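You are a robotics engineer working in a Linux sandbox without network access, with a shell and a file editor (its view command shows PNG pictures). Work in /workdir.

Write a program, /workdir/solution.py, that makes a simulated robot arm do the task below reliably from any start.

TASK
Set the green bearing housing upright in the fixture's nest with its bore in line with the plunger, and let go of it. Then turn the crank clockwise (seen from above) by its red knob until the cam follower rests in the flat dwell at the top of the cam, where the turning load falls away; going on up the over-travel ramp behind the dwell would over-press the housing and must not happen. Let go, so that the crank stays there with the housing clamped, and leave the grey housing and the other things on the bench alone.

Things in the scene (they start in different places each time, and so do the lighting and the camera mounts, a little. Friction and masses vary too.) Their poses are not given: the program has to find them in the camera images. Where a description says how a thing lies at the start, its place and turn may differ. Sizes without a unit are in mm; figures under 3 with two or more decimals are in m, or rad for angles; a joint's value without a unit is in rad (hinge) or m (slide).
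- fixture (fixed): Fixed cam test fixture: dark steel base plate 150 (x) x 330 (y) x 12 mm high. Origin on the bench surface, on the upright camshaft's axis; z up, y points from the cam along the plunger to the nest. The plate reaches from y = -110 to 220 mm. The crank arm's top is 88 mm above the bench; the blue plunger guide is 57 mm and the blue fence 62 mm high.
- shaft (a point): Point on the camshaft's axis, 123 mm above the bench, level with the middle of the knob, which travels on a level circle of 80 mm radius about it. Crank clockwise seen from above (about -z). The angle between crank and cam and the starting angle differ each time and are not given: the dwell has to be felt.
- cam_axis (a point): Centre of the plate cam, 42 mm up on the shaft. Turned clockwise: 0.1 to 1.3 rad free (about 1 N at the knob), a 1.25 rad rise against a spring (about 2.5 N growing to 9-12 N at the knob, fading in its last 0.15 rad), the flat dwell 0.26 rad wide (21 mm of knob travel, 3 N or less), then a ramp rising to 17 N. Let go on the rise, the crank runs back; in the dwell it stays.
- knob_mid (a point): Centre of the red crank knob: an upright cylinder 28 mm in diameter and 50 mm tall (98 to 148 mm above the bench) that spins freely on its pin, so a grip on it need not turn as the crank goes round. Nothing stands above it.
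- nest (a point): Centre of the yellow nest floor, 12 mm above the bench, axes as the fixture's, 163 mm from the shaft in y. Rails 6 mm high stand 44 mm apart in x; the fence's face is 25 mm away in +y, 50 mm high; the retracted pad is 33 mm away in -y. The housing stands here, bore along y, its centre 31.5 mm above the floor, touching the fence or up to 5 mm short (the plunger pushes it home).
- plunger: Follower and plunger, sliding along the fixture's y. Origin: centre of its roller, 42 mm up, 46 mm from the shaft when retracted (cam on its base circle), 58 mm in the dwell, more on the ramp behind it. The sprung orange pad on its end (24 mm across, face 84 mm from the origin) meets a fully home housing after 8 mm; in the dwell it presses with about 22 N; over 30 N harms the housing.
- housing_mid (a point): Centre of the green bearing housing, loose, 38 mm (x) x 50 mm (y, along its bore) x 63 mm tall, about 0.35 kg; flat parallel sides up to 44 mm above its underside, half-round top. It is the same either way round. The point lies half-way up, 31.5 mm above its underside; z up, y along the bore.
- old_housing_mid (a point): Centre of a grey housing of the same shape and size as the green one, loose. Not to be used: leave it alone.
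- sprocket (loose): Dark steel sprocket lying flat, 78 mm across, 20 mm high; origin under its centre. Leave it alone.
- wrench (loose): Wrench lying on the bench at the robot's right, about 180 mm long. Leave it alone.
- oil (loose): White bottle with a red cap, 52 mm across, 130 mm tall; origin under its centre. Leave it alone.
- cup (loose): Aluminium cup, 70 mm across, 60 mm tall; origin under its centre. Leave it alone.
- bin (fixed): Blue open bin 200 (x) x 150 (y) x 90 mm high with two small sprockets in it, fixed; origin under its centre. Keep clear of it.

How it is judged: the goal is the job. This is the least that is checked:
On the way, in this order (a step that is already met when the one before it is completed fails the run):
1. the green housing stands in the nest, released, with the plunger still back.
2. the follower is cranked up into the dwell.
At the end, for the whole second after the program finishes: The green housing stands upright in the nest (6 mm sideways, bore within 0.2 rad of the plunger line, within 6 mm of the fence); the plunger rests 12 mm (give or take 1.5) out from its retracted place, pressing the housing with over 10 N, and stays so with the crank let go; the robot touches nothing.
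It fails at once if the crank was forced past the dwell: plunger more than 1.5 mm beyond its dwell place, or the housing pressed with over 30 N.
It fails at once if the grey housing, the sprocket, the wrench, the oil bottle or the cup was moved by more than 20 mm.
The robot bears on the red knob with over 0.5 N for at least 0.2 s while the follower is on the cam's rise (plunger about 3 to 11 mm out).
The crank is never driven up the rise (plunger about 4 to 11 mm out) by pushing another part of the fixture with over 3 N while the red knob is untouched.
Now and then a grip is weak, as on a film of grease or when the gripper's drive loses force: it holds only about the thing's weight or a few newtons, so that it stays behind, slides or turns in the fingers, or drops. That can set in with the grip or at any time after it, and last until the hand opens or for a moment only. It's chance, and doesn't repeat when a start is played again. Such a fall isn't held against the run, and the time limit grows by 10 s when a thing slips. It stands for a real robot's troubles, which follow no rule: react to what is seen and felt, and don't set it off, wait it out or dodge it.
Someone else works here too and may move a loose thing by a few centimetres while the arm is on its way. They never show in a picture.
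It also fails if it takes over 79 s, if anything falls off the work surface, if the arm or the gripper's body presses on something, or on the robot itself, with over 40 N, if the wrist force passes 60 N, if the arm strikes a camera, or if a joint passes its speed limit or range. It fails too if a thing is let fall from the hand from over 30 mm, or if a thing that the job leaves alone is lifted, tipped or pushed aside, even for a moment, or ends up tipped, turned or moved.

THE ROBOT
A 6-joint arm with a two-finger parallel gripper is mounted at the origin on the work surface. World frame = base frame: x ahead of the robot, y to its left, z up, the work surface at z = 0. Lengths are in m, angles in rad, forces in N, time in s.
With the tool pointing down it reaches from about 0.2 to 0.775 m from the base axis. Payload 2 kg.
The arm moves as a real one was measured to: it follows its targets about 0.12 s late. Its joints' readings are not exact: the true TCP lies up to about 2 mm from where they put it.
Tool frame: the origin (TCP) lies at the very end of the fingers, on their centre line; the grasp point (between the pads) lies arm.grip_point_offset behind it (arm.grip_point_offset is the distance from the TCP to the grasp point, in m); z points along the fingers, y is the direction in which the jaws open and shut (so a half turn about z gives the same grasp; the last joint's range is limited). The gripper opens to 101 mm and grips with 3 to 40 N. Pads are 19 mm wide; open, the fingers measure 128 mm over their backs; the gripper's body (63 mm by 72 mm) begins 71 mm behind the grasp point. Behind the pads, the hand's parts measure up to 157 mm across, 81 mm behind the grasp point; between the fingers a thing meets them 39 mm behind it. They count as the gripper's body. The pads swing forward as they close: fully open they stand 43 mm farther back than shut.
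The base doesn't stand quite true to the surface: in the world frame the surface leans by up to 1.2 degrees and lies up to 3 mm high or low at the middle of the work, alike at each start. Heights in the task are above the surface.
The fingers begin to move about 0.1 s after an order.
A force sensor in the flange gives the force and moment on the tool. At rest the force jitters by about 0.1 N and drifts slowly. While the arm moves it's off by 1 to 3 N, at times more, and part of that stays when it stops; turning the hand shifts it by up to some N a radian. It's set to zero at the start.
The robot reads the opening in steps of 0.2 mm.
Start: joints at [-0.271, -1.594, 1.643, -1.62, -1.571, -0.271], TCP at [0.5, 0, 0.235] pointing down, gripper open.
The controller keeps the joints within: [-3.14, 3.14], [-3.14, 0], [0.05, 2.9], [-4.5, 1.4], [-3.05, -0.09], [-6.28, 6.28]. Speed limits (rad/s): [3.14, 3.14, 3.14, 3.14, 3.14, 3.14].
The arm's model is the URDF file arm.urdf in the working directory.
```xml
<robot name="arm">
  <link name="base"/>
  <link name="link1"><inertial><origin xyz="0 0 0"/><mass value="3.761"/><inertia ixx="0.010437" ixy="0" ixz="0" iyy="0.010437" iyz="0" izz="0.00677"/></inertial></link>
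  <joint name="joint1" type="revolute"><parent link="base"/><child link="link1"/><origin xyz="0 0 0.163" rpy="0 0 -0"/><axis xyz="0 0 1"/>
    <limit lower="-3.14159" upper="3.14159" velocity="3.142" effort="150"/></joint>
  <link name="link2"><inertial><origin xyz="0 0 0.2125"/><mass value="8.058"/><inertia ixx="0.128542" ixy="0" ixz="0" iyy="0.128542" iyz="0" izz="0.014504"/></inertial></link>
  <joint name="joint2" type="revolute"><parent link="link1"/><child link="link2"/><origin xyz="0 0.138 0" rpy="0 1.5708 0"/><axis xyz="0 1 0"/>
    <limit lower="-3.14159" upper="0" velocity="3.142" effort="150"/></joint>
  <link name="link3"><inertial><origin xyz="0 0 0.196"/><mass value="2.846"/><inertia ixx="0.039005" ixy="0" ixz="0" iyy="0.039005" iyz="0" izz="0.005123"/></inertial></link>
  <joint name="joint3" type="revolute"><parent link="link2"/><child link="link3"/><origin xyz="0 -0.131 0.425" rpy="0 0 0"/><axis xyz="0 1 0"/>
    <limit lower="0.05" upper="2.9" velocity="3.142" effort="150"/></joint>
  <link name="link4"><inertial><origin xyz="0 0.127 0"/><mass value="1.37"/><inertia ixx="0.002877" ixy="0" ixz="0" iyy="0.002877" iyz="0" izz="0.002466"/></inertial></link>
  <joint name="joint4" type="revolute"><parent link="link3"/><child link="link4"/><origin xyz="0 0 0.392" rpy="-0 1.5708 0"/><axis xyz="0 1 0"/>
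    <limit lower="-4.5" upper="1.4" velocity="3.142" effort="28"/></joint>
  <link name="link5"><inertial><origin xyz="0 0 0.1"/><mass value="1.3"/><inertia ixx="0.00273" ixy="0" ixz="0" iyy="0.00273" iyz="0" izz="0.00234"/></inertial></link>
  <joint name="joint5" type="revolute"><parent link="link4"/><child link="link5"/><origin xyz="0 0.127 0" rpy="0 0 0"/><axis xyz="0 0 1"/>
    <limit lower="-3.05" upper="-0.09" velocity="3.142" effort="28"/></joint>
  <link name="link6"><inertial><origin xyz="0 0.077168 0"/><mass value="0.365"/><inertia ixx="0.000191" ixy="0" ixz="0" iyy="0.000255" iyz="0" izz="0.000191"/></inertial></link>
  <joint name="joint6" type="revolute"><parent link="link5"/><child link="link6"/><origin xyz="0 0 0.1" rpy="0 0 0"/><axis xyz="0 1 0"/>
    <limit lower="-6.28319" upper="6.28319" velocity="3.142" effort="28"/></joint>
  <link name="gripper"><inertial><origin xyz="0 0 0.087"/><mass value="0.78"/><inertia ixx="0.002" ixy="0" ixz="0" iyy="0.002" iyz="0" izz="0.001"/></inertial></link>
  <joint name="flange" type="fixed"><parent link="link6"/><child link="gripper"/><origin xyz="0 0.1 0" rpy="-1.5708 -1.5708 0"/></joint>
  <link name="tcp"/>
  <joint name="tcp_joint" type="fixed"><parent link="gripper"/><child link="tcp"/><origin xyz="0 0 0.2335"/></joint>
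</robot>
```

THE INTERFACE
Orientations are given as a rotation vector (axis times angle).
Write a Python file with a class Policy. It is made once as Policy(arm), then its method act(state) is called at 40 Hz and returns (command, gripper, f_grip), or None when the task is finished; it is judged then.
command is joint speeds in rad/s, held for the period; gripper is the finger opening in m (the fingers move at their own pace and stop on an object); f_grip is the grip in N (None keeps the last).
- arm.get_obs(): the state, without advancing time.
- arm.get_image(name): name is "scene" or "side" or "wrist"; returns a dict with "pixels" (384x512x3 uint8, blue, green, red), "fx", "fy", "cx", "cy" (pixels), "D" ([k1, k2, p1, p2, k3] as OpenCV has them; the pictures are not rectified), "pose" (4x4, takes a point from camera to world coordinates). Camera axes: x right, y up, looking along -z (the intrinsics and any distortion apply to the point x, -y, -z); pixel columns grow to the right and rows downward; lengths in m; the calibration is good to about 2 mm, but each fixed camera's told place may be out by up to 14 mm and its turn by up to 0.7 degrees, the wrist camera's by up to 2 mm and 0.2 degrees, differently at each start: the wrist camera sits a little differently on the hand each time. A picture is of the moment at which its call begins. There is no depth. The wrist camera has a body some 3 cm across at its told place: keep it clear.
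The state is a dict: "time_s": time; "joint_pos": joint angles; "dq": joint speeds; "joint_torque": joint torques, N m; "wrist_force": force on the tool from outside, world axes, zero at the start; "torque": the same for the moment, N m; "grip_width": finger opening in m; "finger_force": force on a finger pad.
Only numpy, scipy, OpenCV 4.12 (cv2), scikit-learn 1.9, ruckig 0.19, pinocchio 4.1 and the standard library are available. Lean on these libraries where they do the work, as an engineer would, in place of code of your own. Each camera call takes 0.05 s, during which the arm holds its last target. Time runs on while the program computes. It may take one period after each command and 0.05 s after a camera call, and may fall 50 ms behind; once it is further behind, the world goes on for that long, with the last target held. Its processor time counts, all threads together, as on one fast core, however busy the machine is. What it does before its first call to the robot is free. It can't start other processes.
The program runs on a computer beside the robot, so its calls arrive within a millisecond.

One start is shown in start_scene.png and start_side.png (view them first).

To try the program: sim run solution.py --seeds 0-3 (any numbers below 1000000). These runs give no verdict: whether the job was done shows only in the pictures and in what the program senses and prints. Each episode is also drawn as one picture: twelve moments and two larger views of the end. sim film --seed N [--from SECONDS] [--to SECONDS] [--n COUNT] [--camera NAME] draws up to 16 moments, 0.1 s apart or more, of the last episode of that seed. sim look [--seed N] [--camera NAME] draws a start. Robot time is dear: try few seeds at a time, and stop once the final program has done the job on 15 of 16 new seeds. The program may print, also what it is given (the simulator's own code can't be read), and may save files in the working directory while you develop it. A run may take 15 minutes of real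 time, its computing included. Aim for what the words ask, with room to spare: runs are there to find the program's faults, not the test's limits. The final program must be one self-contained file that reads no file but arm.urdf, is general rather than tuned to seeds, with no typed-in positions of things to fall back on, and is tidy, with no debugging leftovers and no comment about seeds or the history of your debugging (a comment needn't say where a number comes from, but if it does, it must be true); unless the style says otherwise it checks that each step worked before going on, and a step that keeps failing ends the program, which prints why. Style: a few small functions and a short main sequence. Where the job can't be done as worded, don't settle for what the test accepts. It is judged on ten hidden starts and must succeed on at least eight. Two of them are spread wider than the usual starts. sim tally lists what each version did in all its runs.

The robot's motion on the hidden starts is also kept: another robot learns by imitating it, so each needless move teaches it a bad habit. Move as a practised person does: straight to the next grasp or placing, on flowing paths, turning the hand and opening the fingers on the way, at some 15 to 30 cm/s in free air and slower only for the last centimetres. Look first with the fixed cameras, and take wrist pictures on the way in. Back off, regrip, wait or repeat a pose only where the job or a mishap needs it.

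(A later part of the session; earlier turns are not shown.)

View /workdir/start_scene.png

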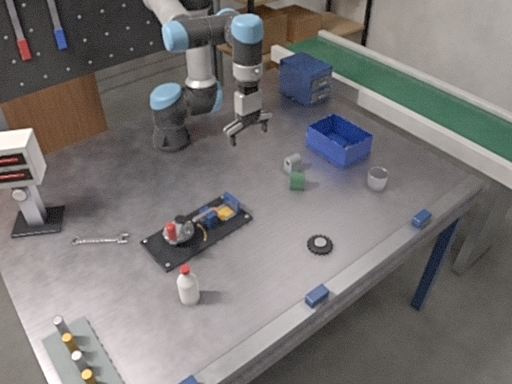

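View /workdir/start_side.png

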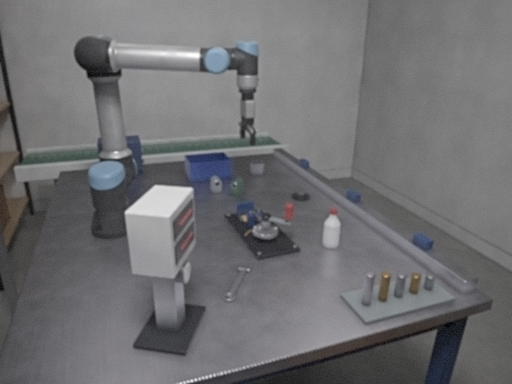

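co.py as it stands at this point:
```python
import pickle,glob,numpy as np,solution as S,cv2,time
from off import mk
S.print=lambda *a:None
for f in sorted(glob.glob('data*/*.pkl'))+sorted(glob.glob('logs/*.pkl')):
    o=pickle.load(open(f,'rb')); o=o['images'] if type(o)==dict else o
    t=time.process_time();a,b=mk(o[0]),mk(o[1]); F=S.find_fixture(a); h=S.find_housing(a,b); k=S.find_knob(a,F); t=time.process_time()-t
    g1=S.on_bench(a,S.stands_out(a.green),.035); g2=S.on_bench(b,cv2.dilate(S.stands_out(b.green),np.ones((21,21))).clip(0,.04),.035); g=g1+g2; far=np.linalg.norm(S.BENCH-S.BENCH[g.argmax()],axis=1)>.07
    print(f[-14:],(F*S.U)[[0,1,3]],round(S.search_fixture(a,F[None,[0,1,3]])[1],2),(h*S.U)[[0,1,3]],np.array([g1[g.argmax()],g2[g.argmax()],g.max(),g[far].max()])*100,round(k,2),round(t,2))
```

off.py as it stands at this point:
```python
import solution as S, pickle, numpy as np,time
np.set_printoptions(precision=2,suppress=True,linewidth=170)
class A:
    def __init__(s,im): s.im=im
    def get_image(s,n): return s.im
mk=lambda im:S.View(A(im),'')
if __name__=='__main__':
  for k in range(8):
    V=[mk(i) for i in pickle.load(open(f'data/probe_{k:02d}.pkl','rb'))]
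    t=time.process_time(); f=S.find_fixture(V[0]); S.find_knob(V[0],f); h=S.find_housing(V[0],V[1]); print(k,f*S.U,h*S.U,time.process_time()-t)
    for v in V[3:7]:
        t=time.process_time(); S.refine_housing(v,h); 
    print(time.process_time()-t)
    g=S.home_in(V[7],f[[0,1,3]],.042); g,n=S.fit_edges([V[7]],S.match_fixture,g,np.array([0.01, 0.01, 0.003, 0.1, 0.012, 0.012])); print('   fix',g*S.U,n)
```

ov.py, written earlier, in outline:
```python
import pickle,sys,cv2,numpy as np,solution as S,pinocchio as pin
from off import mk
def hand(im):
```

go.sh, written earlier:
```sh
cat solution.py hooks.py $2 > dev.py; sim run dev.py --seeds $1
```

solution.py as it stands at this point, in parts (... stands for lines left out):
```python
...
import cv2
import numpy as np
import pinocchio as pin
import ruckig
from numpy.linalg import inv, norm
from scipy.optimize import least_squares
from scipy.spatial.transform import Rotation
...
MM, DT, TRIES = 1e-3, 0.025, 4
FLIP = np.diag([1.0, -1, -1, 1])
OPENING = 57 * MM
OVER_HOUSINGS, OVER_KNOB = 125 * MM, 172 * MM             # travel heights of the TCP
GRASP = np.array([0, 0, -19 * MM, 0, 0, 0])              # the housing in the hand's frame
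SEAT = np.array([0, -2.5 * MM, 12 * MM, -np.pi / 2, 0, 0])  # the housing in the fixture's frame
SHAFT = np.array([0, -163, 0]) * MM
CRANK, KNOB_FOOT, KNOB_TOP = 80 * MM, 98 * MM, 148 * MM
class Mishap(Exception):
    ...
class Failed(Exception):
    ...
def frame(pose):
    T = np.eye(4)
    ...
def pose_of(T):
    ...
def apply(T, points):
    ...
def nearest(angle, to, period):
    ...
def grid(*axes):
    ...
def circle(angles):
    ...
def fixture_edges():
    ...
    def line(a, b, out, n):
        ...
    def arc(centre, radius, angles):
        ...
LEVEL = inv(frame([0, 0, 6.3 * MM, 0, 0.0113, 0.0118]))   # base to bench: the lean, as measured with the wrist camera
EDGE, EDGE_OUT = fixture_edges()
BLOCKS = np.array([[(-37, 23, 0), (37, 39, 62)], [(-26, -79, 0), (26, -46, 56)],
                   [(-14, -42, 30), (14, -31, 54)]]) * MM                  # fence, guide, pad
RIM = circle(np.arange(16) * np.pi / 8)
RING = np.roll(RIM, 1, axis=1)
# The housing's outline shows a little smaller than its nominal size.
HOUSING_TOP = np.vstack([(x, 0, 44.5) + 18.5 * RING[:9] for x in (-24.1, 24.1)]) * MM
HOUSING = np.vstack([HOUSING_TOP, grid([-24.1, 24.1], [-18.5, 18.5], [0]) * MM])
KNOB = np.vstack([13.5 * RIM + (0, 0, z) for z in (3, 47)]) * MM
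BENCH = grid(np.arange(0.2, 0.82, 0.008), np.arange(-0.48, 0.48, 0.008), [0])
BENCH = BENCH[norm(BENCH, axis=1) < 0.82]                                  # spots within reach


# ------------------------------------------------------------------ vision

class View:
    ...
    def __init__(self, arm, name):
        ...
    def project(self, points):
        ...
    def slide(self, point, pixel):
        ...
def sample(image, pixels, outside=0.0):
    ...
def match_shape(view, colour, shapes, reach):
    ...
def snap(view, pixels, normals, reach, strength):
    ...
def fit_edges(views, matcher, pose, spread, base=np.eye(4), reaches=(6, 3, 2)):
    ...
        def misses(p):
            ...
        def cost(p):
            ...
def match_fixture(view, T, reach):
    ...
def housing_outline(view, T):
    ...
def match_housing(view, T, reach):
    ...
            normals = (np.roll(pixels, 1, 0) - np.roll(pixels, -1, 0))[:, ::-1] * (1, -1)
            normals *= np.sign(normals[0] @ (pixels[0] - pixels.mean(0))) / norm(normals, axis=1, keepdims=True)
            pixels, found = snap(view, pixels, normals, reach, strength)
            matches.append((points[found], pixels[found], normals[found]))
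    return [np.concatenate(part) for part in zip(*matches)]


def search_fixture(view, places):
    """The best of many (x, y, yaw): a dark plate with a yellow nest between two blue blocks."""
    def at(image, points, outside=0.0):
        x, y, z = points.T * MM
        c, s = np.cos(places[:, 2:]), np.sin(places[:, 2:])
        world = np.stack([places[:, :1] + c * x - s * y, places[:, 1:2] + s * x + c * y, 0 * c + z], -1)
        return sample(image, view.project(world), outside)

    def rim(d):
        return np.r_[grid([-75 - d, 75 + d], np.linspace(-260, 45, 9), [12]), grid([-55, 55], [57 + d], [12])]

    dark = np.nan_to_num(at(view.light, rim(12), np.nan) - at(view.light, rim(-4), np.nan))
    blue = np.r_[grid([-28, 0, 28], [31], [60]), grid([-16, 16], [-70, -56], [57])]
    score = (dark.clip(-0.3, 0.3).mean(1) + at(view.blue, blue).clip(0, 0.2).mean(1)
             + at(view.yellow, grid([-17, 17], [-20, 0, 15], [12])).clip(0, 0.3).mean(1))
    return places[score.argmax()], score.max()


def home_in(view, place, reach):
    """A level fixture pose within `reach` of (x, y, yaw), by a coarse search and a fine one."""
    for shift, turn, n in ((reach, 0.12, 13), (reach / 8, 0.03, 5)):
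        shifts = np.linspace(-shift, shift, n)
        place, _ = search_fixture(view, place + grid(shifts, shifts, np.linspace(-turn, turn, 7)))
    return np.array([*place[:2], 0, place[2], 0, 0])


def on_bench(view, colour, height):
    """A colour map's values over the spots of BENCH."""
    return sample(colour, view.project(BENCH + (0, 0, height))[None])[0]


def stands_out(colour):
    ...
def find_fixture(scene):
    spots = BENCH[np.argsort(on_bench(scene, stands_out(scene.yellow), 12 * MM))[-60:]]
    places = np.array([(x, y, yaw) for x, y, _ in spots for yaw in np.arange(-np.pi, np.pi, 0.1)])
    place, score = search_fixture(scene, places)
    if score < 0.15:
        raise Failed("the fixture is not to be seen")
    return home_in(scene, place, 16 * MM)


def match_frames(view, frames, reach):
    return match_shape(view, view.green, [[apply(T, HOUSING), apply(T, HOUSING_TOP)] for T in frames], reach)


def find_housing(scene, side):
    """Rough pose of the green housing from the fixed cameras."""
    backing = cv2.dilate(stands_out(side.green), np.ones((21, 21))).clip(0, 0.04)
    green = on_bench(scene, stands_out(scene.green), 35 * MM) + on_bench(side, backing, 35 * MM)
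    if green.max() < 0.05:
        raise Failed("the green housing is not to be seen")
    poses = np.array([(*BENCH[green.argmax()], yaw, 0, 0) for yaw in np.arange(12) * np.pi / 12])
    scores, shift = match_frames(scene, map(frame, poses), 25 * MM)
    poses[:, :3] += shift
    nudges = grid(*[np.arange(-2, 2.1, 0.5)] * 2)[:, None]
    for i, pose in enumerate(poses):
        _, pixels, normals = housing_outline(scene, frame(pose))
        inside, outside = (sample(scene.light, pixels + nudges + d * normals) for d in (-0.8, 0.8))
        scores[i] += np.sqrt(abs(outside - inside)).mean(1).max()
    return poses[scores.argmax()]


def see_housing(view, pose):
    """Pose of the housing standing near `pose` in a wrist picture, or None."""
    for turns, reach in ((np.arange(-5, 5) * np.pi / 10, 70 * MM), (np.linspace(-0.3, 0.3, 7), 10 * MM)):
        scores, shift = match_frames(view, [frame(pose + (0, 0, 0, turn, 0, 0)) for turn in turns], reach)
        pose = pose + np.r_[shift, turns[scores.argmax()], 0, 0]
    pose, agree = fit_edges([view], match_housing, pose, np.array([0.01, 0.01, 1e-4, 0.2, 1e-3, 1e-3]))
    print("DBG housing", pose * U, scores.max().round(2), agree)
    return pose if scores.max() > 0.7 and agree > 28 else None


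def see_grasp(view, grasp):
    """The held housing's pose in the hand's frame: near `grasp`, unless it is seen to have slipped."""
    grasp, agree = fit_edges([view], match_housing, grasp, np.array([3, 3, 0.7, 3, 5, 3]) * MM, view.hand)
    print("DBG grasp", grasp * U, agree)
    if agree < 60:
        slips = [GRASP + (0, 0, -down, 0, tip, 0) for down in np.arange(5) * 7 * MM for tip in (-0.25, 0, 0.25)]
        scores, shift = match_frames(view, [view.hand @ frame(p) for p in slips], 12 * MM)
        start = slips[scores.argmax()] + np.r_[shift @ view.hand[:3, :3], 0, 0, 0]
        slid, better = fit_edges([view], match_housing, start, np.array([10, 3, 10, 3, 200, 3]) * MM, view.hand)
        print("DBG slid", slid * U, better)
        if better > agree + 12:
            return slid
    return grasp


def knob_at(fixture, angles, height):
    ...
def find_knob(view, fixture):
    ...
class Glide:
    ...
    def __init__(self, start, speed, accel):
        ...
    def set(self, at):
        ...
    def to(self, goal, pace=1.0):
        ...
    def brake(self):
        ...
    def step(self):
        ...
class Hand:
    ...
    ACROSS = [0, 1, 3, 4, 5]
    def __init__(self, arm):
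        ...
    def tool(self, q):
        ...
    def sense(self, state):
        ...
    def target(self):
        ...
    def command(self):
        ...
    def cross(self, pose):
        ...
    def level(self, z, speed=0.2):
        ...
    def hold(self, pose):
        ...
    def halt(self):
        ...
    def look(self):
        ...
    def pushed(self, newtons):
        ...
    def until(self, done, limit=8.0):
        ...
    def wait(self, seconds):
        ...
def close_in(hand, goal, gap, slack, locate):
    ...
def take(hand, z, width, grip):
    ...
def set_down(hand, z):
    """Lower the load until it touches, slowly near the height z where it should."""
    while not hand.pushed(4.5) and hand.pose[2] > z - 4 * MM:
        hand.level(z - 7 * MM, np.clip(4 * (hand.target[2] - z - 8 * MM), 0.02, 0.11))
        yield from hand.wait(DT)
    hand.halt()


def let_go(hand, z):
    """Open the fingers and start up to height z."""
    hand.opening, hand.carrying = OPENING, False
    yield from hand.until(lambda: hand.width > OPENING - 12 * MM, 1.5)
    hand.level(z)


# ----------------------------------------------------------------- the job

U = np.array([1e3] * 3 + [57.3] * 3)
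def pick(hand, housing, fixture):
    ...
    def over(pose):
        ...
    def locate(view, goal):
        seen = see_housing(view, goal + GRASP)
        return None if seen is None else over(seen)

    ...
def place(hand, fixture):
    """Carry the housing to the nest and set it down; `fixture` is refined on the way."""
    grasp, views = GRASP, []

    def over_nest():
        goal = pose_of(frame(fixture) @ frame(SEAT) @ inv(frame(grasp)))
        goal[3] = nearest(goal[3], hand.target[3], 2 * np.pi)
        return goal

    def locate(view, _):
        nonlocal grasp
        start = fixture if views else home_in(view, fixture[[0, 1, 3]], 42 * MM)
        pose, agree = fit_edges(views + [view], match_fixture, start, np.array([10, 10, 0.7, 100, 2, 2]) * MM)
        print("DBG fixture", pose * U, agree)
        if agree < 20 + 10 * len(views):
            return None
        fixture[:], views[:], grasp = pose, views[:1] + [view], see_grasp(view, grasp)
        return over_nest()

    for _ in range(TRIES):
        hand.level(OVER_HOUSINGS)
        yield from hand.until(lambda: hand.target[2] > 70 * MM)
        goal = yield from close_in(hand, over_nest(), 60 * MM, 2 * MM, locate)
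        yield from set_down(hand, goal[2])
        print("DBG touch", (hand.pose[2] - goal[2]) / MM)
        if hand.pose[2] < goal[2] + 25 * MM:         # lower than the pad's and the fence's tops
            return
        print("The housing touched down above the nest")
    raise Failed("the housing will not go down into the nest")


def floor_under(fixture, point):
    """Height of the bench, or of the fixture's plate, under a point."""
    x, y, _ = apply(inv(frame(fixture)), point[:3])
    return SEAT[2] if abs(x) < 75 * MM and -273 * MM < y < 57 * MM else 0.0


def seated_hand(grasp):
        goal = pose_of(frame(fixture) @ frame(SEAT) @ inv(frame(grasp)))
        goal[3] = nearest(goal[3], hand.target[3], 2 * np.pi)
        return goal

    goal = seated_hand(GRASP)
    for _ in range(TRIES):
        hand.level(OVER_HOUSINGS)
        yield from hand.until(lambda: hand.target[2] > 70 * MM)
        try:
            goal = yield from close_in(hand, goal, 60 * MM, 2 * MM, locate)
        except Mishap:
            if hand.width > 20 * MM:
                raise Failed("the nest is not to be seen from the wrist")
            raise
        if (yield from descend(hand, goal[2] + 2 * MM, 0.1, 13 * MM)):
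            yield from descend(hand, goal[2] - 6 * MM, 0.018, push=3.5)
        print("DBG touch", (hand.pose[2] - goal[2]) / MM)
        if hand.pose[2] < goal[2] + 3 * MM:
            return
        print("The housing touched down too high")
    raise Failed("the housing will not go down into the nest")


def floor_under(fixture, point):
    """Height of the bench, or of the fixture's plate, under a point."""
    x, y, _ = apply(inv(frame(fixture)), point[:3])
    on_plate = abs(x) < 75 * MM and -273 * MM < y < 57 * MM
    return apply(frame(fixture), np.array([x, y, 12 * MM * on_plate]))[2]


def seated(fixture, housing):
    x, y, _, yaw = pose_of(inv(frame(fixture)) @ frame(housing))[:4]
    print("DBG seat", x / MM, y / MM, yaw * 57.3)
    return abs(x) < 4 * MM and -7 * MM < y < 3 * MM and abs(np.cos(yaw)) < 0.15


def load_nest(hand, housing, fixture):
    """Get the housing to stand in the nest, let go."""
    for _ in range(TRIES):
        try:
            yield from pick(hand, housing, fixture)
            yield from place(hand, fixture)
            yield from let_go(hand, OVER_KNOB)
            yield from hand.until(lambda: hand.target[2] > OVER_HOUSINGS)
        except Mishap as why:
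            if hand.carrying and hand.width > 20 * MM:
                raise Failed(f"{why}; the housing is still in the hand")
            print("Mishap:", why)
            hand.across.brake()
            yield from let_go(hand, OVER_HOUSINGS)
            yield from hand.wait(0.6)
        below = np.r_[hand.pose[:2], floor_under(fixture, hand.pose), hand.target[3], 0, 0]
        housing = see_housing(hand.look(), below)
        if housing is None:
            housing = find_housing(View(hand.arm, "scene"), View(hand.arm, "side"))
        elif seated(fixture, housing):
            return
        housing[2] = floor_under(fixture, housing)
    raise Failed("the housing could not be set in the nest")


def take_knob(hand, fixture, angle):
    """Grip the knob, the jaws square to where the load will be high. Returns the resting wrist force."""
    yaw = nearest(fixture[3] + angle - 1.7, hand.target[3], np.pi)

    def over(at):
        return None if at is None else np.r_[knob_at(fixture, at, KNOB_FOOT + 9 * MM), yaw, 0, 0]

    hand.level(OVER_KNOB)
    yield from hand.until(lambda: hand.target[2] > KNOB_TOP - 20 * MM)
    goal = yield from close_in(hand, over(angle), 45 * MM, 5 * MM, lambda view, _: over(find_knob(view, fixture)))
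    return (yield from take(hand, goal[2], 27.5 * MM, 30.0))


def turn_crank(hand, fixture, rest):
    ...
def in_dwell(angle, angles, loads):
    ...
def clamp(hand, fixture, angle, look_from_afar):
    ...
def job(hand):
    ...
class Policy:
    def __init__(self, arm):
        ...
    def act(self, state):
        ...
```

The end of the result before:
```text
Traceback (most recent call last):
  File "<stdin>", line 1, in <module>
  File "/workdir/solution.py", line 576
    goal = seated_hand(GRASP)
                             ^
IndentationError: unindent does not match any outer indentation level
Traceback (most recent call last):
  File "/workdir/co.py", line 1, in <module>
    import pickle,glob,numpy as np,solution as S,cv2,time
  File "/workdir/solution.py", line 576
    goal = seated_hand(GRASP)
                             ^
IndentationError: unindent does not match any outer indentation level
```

```bash
cd /workdir; python3 - <<'E'
s=open('solution.py').read()
i=s.index("def seated_hand(grasp)"); j=s.index("def seated(fixture")
open('solution.py','w').write(s[:i]+s[j:])
E
cat > fuzz.py <<'E'
import solution as S, numpy as np
rng=np.random.default_rng(0); bad=0
for ep in range(1500):
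    g=S.Glide([.5,0,0,.011,.012],[0.23, 0.23, 1.7, 1, 1], [0.7, 0.7, 5, 3, 3]); h=S.Glide([.2],[.2],[.9]); goal=g.at.copy()
    try:
        for k in range(12):
            r=rng.random()
            if r<.15: g.brake()
            else: goal=goal+rng.normal(size=5)*[.2,.2,1,.01,.01]*10**rng.uniform(-6,0)*(rng.random(5)<.8); g.to(goal)
            h.to([rng.uniform(0,.2)],rng.uniform(.1,1))
            for i in range(int(rng.choice([1,2,5,20,int(g.time_left/S.DT)+1,max(1,int(g.time_left/S.DT)-3)]))): g.step(); h.step()
    except Exception as e: bad+=1; err=e
print(bad); bad and print(err)
E
python3 fuzz.py; python3 co.py | cut -c1-130
```

```text
0
a/probe_00.pkl [559.    58.     2.77] 0.67 [672.17 154.59 150.01] [11.   4.  15.   8.2] -0.62 0.1
a/probe_01.pkl [660.33 100.33 -11.55] 0.38 [463.96 236.06 150.01] [4.91 4.   8.91 4.81] -1.27 0.08
a/probe_02.pkl [511.33   1.    10.8 ] 0.42 [485.3  223.3  135.01] [ 9.79  4.   13.79  9.75] -0.79 0.08
a/probe_03.pkl [656.    63.33  -7.54] 0.71 [485.24 294.85 105.01] [ 9.61  3.29 12.9   6.1 ] -1.19 0.08
a/probe_04.pkl [568.   -31.    -5.82] 0.69 [505.07 179.72  60.  ] [13.02  2.94 15.96  2.94] -0.59 0.07
a/probe_05.pkl [584.67 102.33  -9.83] 0.66 [438.85 317.88 120.01] [ 9.74  4.   13.74  9.86] -1.43 0.07
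a/probe_06.pkl [498.    96.    -2.96] 0.6 [687.19 158.71   0.  ] [ 9.    4.   13.    4.58] -1.54 0.07
a/probe_07.pkl [500.33 -33.67  -4.68] 0.62 [563.36 132.6   90.01] [ 7.43  3.85 11.27  3.9 ] -0.69 0.07
a0/probe_0.pkl [660.33 100.33 -11.55] 0.38 [463.96 236.06 150.01] [4.91 4.   8.91 4.81] -1.27 0.07
a0/probe_1.pkl [511.33   1.    10.8 ] 0.42 [485.3  223.3  135.01] [ 9.79  4.   13.79  9.75] -0.79 0.07
9215186.65.pkl [568.   -31.    -5.82] 0.69 [505.07 179.72  60.  ] [13.02  2.94 15.96  2.94] -0.59 0.07
9215195.73.pkl [498.    96.    -2.96] 0.6 [687.19 158.71   0.  ] [ 9.    4.   13.    4.58] -1.54 0.07
9215197.94.pkl [584.67 102.33  -9.83] 0.66 [438.85 317.88 120.01] [ 9.74  4.   13.74  9.86] -1.43 0.07
9215200.45.pkl [656.    63.33  -7.54] 0.71 [485.24 294.85 105.01] [ 9.61  3.29 12.9   6.1 ] -1.19 0.05
9215202.01.pkl [500.33 -33.67  -4.68] 0.62 [563.36 132.6   90.01] [ 7.43  3.85 11.27  3.9 ] -0.69 0.08
```

```bash
cd /workdir; mkdir -p old; mv logs/* old/; bash go.sh 3-6 | grep -v drawn
```

```text
seed 3: ran (16.17 s)
  peaks (forces smoothed over 0.04 s; joint_speed as a share of its limit): {'wrist_N': 13.77, 'joint_speed': 0.45}; upsets: ['housing was moved 25 mm at 0.5 s']
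  printed:
    0.00 DBG knob 0.64264446 [0.9] 0.07422428680804556 -0.6221967844748993
    0.00 DBG start [559.    58.     0.     2.77   0.     0.  ] [672.17 154.59   0.   150.01   0.     0.  ]
    1.00 DBG housing [657.96 191.29   0.    -6.12  -0.03   0.03] 0.93 55
    1.82 DBG housing [656.99 190.8    0.03  -4.87  -0.05  -0.01] 0.93 80
    4.20 DBG fixture [557.78  63.83   0.86   2.17  -0.02  -0.09] 42
    4.20 DBG grasp [  0.63   0.1  -17.39   0.09  -0.13  -0.12] 81
    4.67 DBG fixture [558.01  63.64   1.62   2.16   0.    -0.14] 73
    4.67 DBG grasp [  0.59   0.11 -17.27   0.07  -0.1   -0.11] 83
    6.42 DBG touch 0.14620187039633692
    7.28 DBG housing [558.88  62.14  12.05 -89.11  -0.    -0.  ] 0.89 55
    7.28 DBG seat 0.808125213296873 -1.5529366807917264 -91.26432944782358
    8.35 DBG knob 0.49682507 [0.93] 0.08017245721492142 -0.6345630887643863
    8.65 DBG knob 0.4810659 [0.94] 0.08088390157067307 -0.6332381813981707
    14.50 DBG knob 0.47625187 [0.93] 0.07945637118729326 3.106138850354991
    14.50 DBG dwell 1.2188088662421535 0.2641143177700376 -0.0004760463897257594 12.421047534449238
    14.78 The housing is clamped and the crank rests in the dwell
    log logs/1799215522.94.pkl
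seed 4: ran (16.25 s)
  peaks (forces smoothed over 0.04 s; joint_speed as a share of its limit): {'wrist_N': 12.88, 'joint_speed': 0.39}
  printed:
    0.00 DBG knob 0.43373752 [0.93] 0.08227180537601737 -1.431539238306512
    0.00 DBG start [584.67 102.33   0.    -9.83   0.     0.  ] [438.85 317.88   0.   120.01   0.     0.  ]
    1.60 DBG housing [460.3  313.83  -0.03 -72.63   0.01   0.  ] 0.91 78
    2.25 DBG housing [459.58 313.41  -0.04 -71.72  -0.01  -0.  ] 0.91 70
    4.67 DBG fixture [605.94  94.3   -0.56 -12.12  -0.04  -0.07] 48
    4.67 DBG grasp [ -0.01   0.2  -19.51  -0.09  -0.11  -0.04] 66
    5.17 DBG fixture [606.    94.3   -0.7  -12.14  -0.12  -0.04] 83
    5.17 DBG grasp [ -0.15   0.23 -19.48  -0.15   0.11   0.  ] 68
    6.90 DBG touch -0.11977482866347075
    7.75 DBG housing [ 605.78   91.85   12.01 -102.1     0.     -0.  ] 0.85 63
    7.75 DBG seat 0.33002950290894617 -2.4461565271115813 -89.95571684245554
    8.95 DBG knob 0.5863917 [0.95] 0.08147761292083996 -1.2792144547371378
    9.35 DBG knob 0.5779569 [0.95] 0.08141265574886351 -1.2935856778039563
    14.55 DBG knob 0.53441066 [0.95] 0.07861389127426921 3.048683980978798
    14.55 DBG dwell 1.2112542025007431 0.2693702663142252 0.0028019892465676044 12.260661824323403
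    14.85 The housing is clamped and the crank rests in the dwell
    log logs/1799215522.14.pkl
seed 5: ran (17.27 s)
  peaks (forces smoothed over 0.04 s; joint_speed as a share of its limit): {'wrist_N': 12.45, 'joint_speed': 0.63}
  printed:
    0.00 DBG knob 0.6247025 [0.81] 0.07806611992825659 -0.5891913139298397
    0.00 DBG start [568.   -31.     0.    -5.82   0.     0.  ] [505.07 179.72   0.    60.     0.     0.  ]
    1.48 DBG housing [ 507.21  189.15   -0.01 -109.31   -0.02    0.  ] 0.9 95
    2.25 DBG housing [ 506.56  189.39   -0.03 -109.56   -0.02   -0.  ] 0.9 83
    4.75 DBG fixture [575.58 -17.41   0.22  -7.34  -0.04  -0.  ] 18
    5.15 DBG fixture [575.16 -24.54   0.39  -6.43   0.03  -0.  ] 44
    5.15 DBG grasp [  0.15  -0.06 -18.92  -0.07  -0.1   -0.01] 75
    5.60 DBG fixture [575.12 -24.46   0.82  -6.43   0.1   -0.01] 81
    5.60 DBG grasp [  0.28  -0.21 -18.8   -0.18  -0.19  -0.12] 76
    7.40 DBG touch -0.8638386284052085
    8.25 DBG housing [575.09 -26.63  12.04 -95.92  -0.    -0.  ] 0.88 69
    8.25 DBG seat 0.18653368661325498 -2.159616266247201 -89.48457019763636
    9.35 DBG knob 0.5577631 [0.94] 0.08002507816041521 -0.6148914835515278
    9.65 DBG knob 0.5303888 [0.95] 0.07977291313006354 -0.6212184799158015
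    15.60 DBG knob 0.53017324 [0.94] 0.08009285693444493 3.0518690487680407
    15.60 DBG dwell 1.2580585890481064 0.27893419574999134 0.014220370355757517 12.706839983533287
    15.88 The housing is clamped and the crank rests in the dwell
    log logs/1799215523.97.pkl
seed 6: ran (18.15 s)
  peaks (forces smoothed over 0.04 s; joint_speed as a share of its limit): {'wrist_N': 15.3, 'joint_speed': 0.59}
  printed:
    0.00 DBG knob 0.30903313 [0.93] 0.08454102253355428 -1.543467865395138
    0.00 DBG start [498.    96.     0.    -2.96   0.     0.  ] [687.19 158.71   0.     0.     0.     0.  ]
    1.05 DBG housing [694.02 155.67  -0.03   4.3    0.01   0.05] 0.95 57
    1.68 DBG housing [693.94 155.59   0.01   5.07  -0.03   0.  ] 0.93 104
    3.12 Mishap: the housing slipped out of the fingers
    4.20 DBG housing [693.68 155.31   0.02   5.06  -0.03  -0.  ] 0.93 97
    4.20 DBG seat 192.36069933167482 69.32183168121482 8.014074447736599
    4.20 DBG housing [693.67 155.31   0.02   5.04  -0.02  -0.  ] 0.93 99
    4.75 DBG housing [693.62 155.42   0.07   5.    -0.03   0.  ] 0.92 103
    7.28 DBG fixture [499.88  93.32   0.12  -3.44   0.02  -0.02] 33
    7.28 DBG grasp [  0.63  -0.44 -17.15   0.01  -0.04  -0.04] 74
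    7.72 DBG fixture [500.47  93.09   1.53  -3.58   0.06  -0.09] 65
    7.72 DBG grasp [  0.52  -0.36 -16.98   0.1    0.15   0.01] 74
    9.35 DBG touch 0.6269307090595796
    10.20 DBG housing [500.66  91.45  12.03 -92.67  -0.     0.  ] 0.91 55
    10.20 DBG seat 0.27988539592799233 -1.6455214741005335 -89.09573589000237
    11.43 DBG knob 0.48225775 [0.94] 0.0811597998704521 -1.5322142133860448
    11.72 DBG knob 0.48050514 [0.95] 0.08094279402455787 -1.5241242381334015
    16.48 DBG knob 0.43965134 [0.94] 0.07888823214806741 -3.0134832674182004
    16.48 DBG dwell 1.2317816479104025 0.2634893795116122 0.00034742680235533285 12.44013933034342
    16.75 The housing is clamped and the crank rests in the dwell
    log logs/1799215547.45.pkl
4 run
```

```bash
cd /workdir; python3 plot.py logs/1799215523.97.pkl logs/1799215547.45.pkl; ls -t pics | head -4; python3 - <<'E'
import pickle,cv2,numpy as np,solution as S
from off import mk
L=pickle.load(open('logs/1799215523.97.pkl','rb')); I=[i for i in L['images'] if i['name']=='wrist']
v=mk(I[2]); p=S.home_in(v,np.array([.568,-.031,-.1]),.042); print(p*S.U); cv2.imwrite('m3.png',I[2]['pixels'])
E
```

View /workdir/m.png

View /workdir/m3.png

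```text
film_22_6.png
film_22_5.png
film_22_4.png
film_22_3.png
[575.   -26.62   0.    -4.01   0.     0.  ]
```

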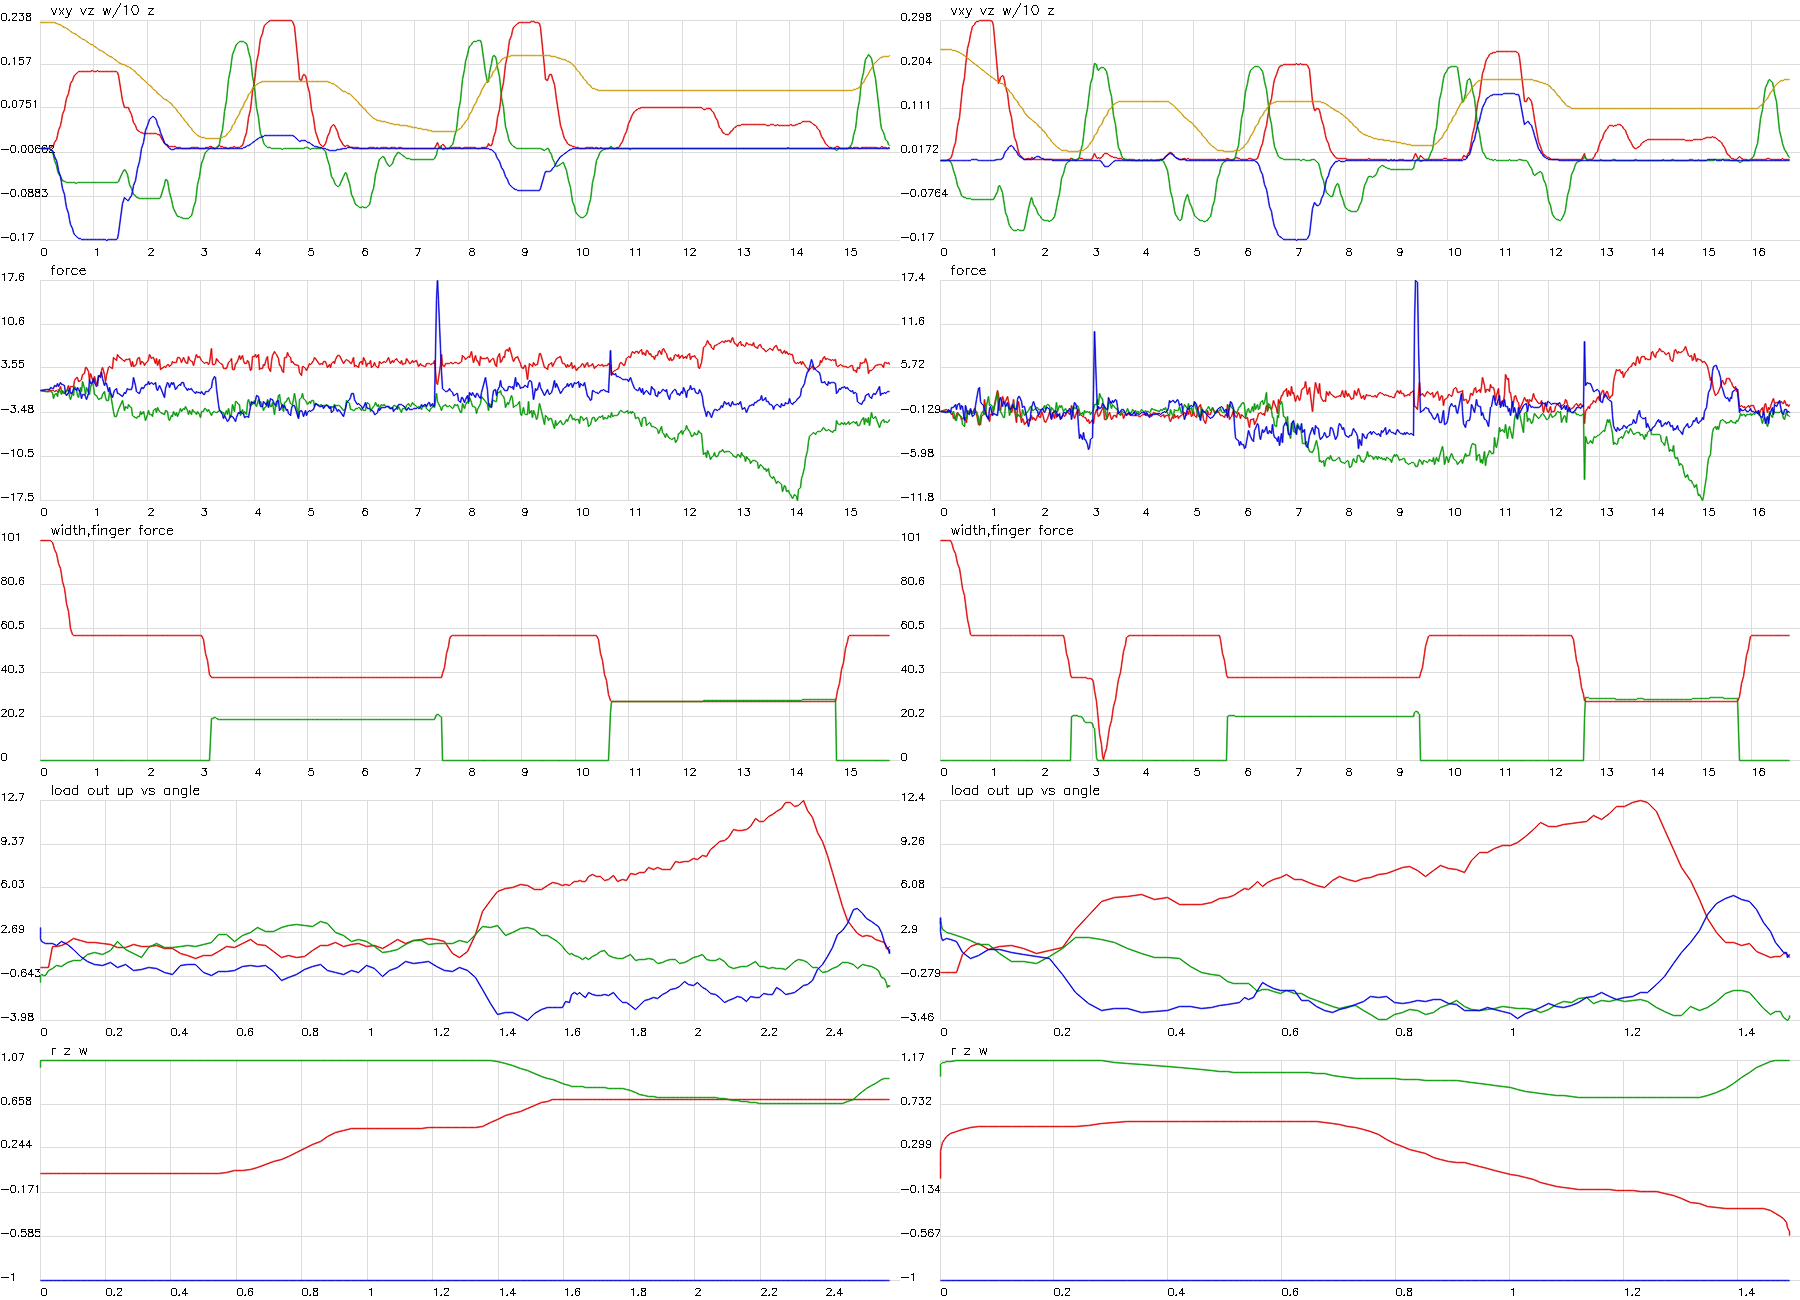

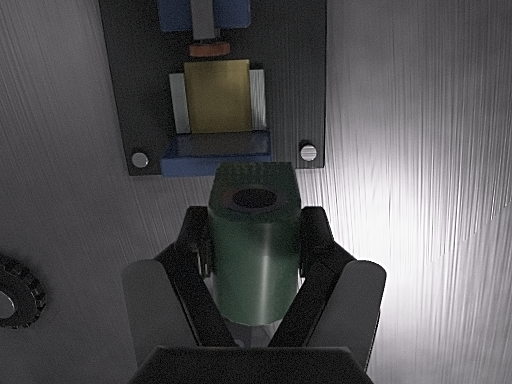

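```bash
cd /workdir; python3 - <<'E'
s=open('solution.py').read()
def rep(a,b):
    global s
    assert s.count(a)==1,a
    s=s.replace(a,b)
def between(a,b,new):
    global s
    i=s.index(a); j=s.index(b,i) if b else len(s); s=s[:i]+new+s[j:]
between("def search_fixture","def on_bench",'''def under(view, image, places, points, outside=0.0):
    """A map's values at the fixture's points, for each of many places (x, y, yaw)."""
    (x, y, z), c, s = points.T, np.cos(places[:, 2:]), np.sin(places[:, 2:])
    spots = np.stack([places[:, :1] + c * x - s * y, places[:, 1:2] + s * x + c * y, 0 * c + z], -1)
    return sample(image, view.project(spots), outside)


def likeness(view, places):
    """How much each place looks like a dark plate with a yellow nest between two blue blocks."""
    def rim(d):
        points = np.r_[grid([-75 - d, 75 + d], np.linspace(-260, 45, 9), [12]), grid([-55, 55], [57 + d], [12])]
        return under(view, view.light, places, points * MM, np.nan)

    blue = np.r_[grid([-28, 0, 28], [31], [60]), grid([-16, 16], [-70, -56], [57])] * MM
    yellow = grid([-17, 17], [-20, 0, 15], [12]) * MM
    return (np.nan_to_num(rim(12) - rim(-4)).clip(-0.3, 0.3).mean(1)
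            + under(view, view.blue, places, blue).clip(0, 0.2).mean(1)
            + under(view, view.yellow, places, yellow).clip(0, 0.3).mean(1))


def crispness(view, places):
    """How well the fixture's bright edges line up with the picture at each place."""
    inside, outside = (under(view, view.light, places, (EDGE + d * EDGE_OUT)[::2], np.nan) for d in (-2 * MM, 2 * MM))
    return np.nan_to_num(inside - outside).clip(-0.5, 0.5).mean(1)


def best_near(score, view, pose, shift, turn, steps):
    shifts = np.linspace(-shift, shift, steps)
    places = pose[[0, 1, 3]] + grid(shifts, shifts, np.linspace(-turn, turn, 7))
    x, y, yaw = places[score(view, places).argmax()]
    return np.array([x, y, 0, yaw, 0, 0])


''')
between("    place, score = search_fixture(scene","def find_housing",'''    scores = likeness(scene, places)
    if scores.max() < 0.15:
        raise Failed("the fixture is not to be seen")
    x, y, yaw = places[scores.argmax()]
    return best_near(likeness, scene, np.array([x, y, 0, yaw, 0, 0]), 12 * MM, 0.09, 9)


def see_fixture(views, pose):
    """The fixture's pose from wrist pictures, or None; `pose` may be some centimetres out."""
    pose = best_near(likeness, views[0], pose, 42 * MM, 0.12, 11)
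    pose = best_near(crispness, views[0], pose, 10 * MM, 0.07, 9)
    pose, agree = fit_edges(views, match_fixture, pose, np.array([10, 10, 0.7, 100, 2, 2]) * MM)
    print("DBG fixture", pose * U, agree)
    return pose if agree > 10 + 15 * len(views) else None


def match_frames(view, frames, reach):
    """Match housing poses to the green in a picture, their upper parts counting double."""
    solids = [apply(T, HOUSING) for T in frames]
    return match_shape(view, view.green, [[s, np.maximum(s, (-9, -9, s[:, 2].max() - 18 * MM))] for s in solids], reach)


''')
between("def see_housing","def see_grasp",'''def see_housing(view, pose, lie=UPRIGHT):
    """Level pose of the housing near `pose` in a wrist picture, or None, and the quality of the fit."""
    def matcher(view, T, reach):
        points, pixels, normals = match_housing(view, T @ lie, reach)
        return apply(lie, points), pixels, normals

    half_turns = 5 if lie is UPRIGHT else 10
    for turns, reach in ((np.arange(-half_turns, half_turns) * np.pi / 10, 70 * MM), (np.linspace(-0.3, 0.3, 7), 10 * MM)):
        scores, shift = match_frames(view, [frame(pose + (0, 0, 0, turn, 0, 0)) @ lie for turn in turns], reach)
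        pose = pose + np.r_[shift, turns[scores.argmax()], 0, 0]
    pose, agree = fit_edges([view], matcher, pose, np.array([10, 10, 0.1, 200, 1, 1]) * MM)
    print("DBG housing", pose * U, scores.max().round(2), agree)
    return (pose, agree * scores.max()) if scores.max() > 0.7 and agree > 35 else (None, 0.0)


''')
rep('''HOUSING_TOP = np.vstack([(x, 0, 44.5) + 18.5 * RING[:9] for x in (-24.1, 24.1)]) * MM
HOUSING = np.vstack([HOUSING_TOP, grid([-24.1, 24.1], [-18.5, 18.5], [0]) * MM])
''','''HOUSING = np.vstack([(x, 0, 44.5) + 18.5 * RING[:9] for x in (-24.1, 24.1)]
                    + [grid([-24.1, 24.1], [-18.5, 18.5], [0])]) * MM
# The ways it can rest, in a level frame under its middle; once fallen, its round top points along x.
UPRIGHT = np.eye(4)
ON_END = frame([-31.5 * MM, 0, 25 * MM, 0, np.pi / 2, 0])
ON_SIDE = frame([-31.5 * MM, 0, 19 * MM, np.pi / 2, 0, np.pi / 2])
''')
rep("seen = see_housing(view, goal + GRASP)","seen, _ = see_housing(view, goal + GRASP)")
between("        start = fixture if views","        return over_nest()",'''        pose = see_fixture(views + [view], fixture)
        if pose is None:
            return None
        fixture[:], views[:], grasp = pose, views[:1] + [view], see_grasp(view, grasp)
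''')
rep('''def let_go(hand, z):
    """Open the fingers and start up to height z."""
    hand.opening, hand.carrying = OPENING, False
    yield from hand.until(lambda: hand.width > OPENING - 12 * MM, 1.5)
''','''def let_go(hand, z, opening=OPENING):
    """Open the fingers and start up to height z."""
    hand.opening, hand.carrying = opening, False
    yield from hand.until(lambda: hand.width > opening - 12 * MM, 1.5)
''')
between("def load_nest","def take_knob",'''def stand_up(hand, housing, lie):
    """Grip a fallen housing with the hand tipped towards its top, and tip it back onto its foot."""
    width = 50 * MM if lie is ON_SIDE else 38 * MM
    yaw = nearest(housing[3], hand.target[3], np.pi)
    tip = 0.62 * np.cos(yaw - housing[3])

    def around(height, pitch):
        middle = frame([*housing[:2], housing[2] + height, yaw, pitch, 0])
        return np.r_[apply(middle, np.array([0, 0, -10 * MM])), yaw, pitch, 0]

    hand.opening = width + 20 * MM
    hand.cross(around(lie[2, 3], tip))
    yield from hand.until(lambda: hand.across.time_left < 0.2)
    yield from take(hand, around(lie[2, 3], tip)[2], width, 30.0)
    hand.carrying = True
    hand.level(housing[2] + 50 * MM)
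    yield from hand.until(lambda: hand.height.time_left < 0.2)
    hand.cross(around(37 * MM, -tip))
    yield from hand.until(lambda: hand.across.time_left < 0)
    yield from set_down(hand, around(37 * MM, -tip)[2])
    yield from let_go(hand, OVER_HOUSINGS, width + 20 * MM)
    yield from hand.until(lambda: hand.target[2] > 80 * MM)
    hand.opening = OPENING
    hand.cross(np.r_[housing[:3], yaw, 0, 0])
    yield from hand.until(lambda: hand.across.time_left < 0)


def find_again(hand, fixture):
    """Where and how the housing rests, looking under the hand first and then from afar."""
    for _ in range(TRIES):
        view, below = hand.look(), np.r_[hand.pose[:2], floor_under(fixture, hand.pose), hand.target[3], 0, 0]
        housing, _ = see_housing(view, below)
        if housing is not None and seated(fixture, housing):
            return housing, UPRIGHT
        housing, _, lie = max(((*see_housing(view, below, lie), lie) for lie in (UPRIGHT, ON_END, ON_SIDE)),
                              key=lambda fit: fit[1])
        if housing is None:
            housing = find_housing(View(hand.arm, "scene"), View(hand.arm, "side"))
        elif norm(housing[:2] - below[:2]) < 15 * MM:
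            return housing, lie
        hand.level(OVER_KNOB if norm(housing[:2] - knob_at(fixture, 0, 0)[:2]) < 0.0 else OVER_HOUSINGS)
        hand.cross(np.r_[housing[:3], below[3:]])
        yield from hand.until(lambda: hand.across.time_left < -0.1)
    raise Failed("the housing has fallen where it cannot be made out")


def load_nest(hand, housing, fixture):
    """Get the housing to stand in the nest, let go."""
    lie = UPRIGHT
    for _ in range(TRIES + 1):
        try:
            if lie is UPRIGHT:
                yield from pick(hand, housing, fixture)
                yield from place(hand, fixture)
                yield from let_go(hand, OVER_KNOB)
                yield from hand.until(lambda: hand.target[2] > OVER_HOUSINGS)
            else:
                yield from stand_up(hand, housing, lie)
        except Mishap as why:
            if hand.carrying and hand.width > 20 * MM:
                raise Failed(f"{why}; the housing is still in the hand")
            print("Mishap:", why)
            hand.across.brake()
            yield from let_go(hand, OVER_HOUSINGS)
            yield from hand.until(lambda: hand.height.time_left < 0)
        housing, lie = yield from find_again(hand, fixture)
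        if lie is UPRIGHT and seated(fixture, housing):
            return
    raise Failed("the housing could not be set in the nest")


''')
rep("        hand.level(OVER_KNOB if norm(housing[:2] - knob_at(fixture, 0, 0)[:2]) < 0.0 else OVER_HOUSINGS)\n","        hand.level(OVER_HOUSINGS)\n")
open('solution.py','w').write(s)
E
cat > fx.py <<'E'
import pickle,glob,time,numpy as np,solution as S
from ov import *
S.print=lambda *a:None
rng=np.random.default_rng(0)
for f in sorted(glob.glob('logs/*'))+['old/1799215197.94.pkl','old/1799215200.45.pkl']:
    L=pickle.load(open(f,'rb')); X=[a for t,a in L['msg'] if a[0]=='DBG fixture']
    if not X: continue
    F=X[-1][1]/S.U; out=[]
    for i in [i for i in L['images'] if i['name']=='wrist' and .03<i['st']['grip_width']<.04][:2]:
        v=mk(i); t=time.process_time(); R=[S.see_fixture([v],F+np.r_[rng.uniform(-.035,.035,2),0,rng.uniform(-.09,.09),0,0]) for _ in range(10)]
        e=[np.linalg.norm((r-F)[:2])*1e3 for r in R if r is not None]; out.append((len(e),round(float(max(e,default=0)),1),round((time.process_time()-t)*100)))
    print(f,out)
E
python3 fx.py; python3 - <<'E'
import pickle,glob,time,numpy as np,solution as S
from ov import *
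S.print=lambda *a:None
for f in sorted(glob.glob('logs/*')):
    L=pickle.load(open(f,'rb')); I=[i for i in L['images'] if i['name']=='wrist']; h=[a for t,a in L['msg'] if a[0]=='DBG housing'][1][1]/S.U
    for i in I[:2]: print([round(float(S.see_housing(mk(i),h+(.01,.01,0,.5,0,0),l)[1])) for l in (S.UPRIGHT,S.ON_END,S.ON_SIDE)])
E
```

```text
logs/1799215522.14.pkl [(10, 0.1, 22), (8, 3.5, 28)]
logs/1799215522.94.pkl [(10, 0.3, 31), (10, 0.4, 27)]
logs/1799215523.97.pkl [(10, 0.3, 25), (10, 0.1, 30)]
logs/1799215547.45.pkl [(10, 0.6, 28), (9, 0.6, 22)]
old/1799215197.94.pkl [(10, 0.1, 31), (7, 0.2, 31)]
old/1799215200.45.pkl [(10, 0.4, 30), (6, 1.0, 29)]
[75, 0, 0]
[65, 0, 0]
[50, 40, 0]
[74, 0, 0]
[84, 0, 0]
[75, 0, 0]
[54, 0, 0]
[96, 0, 0]
```

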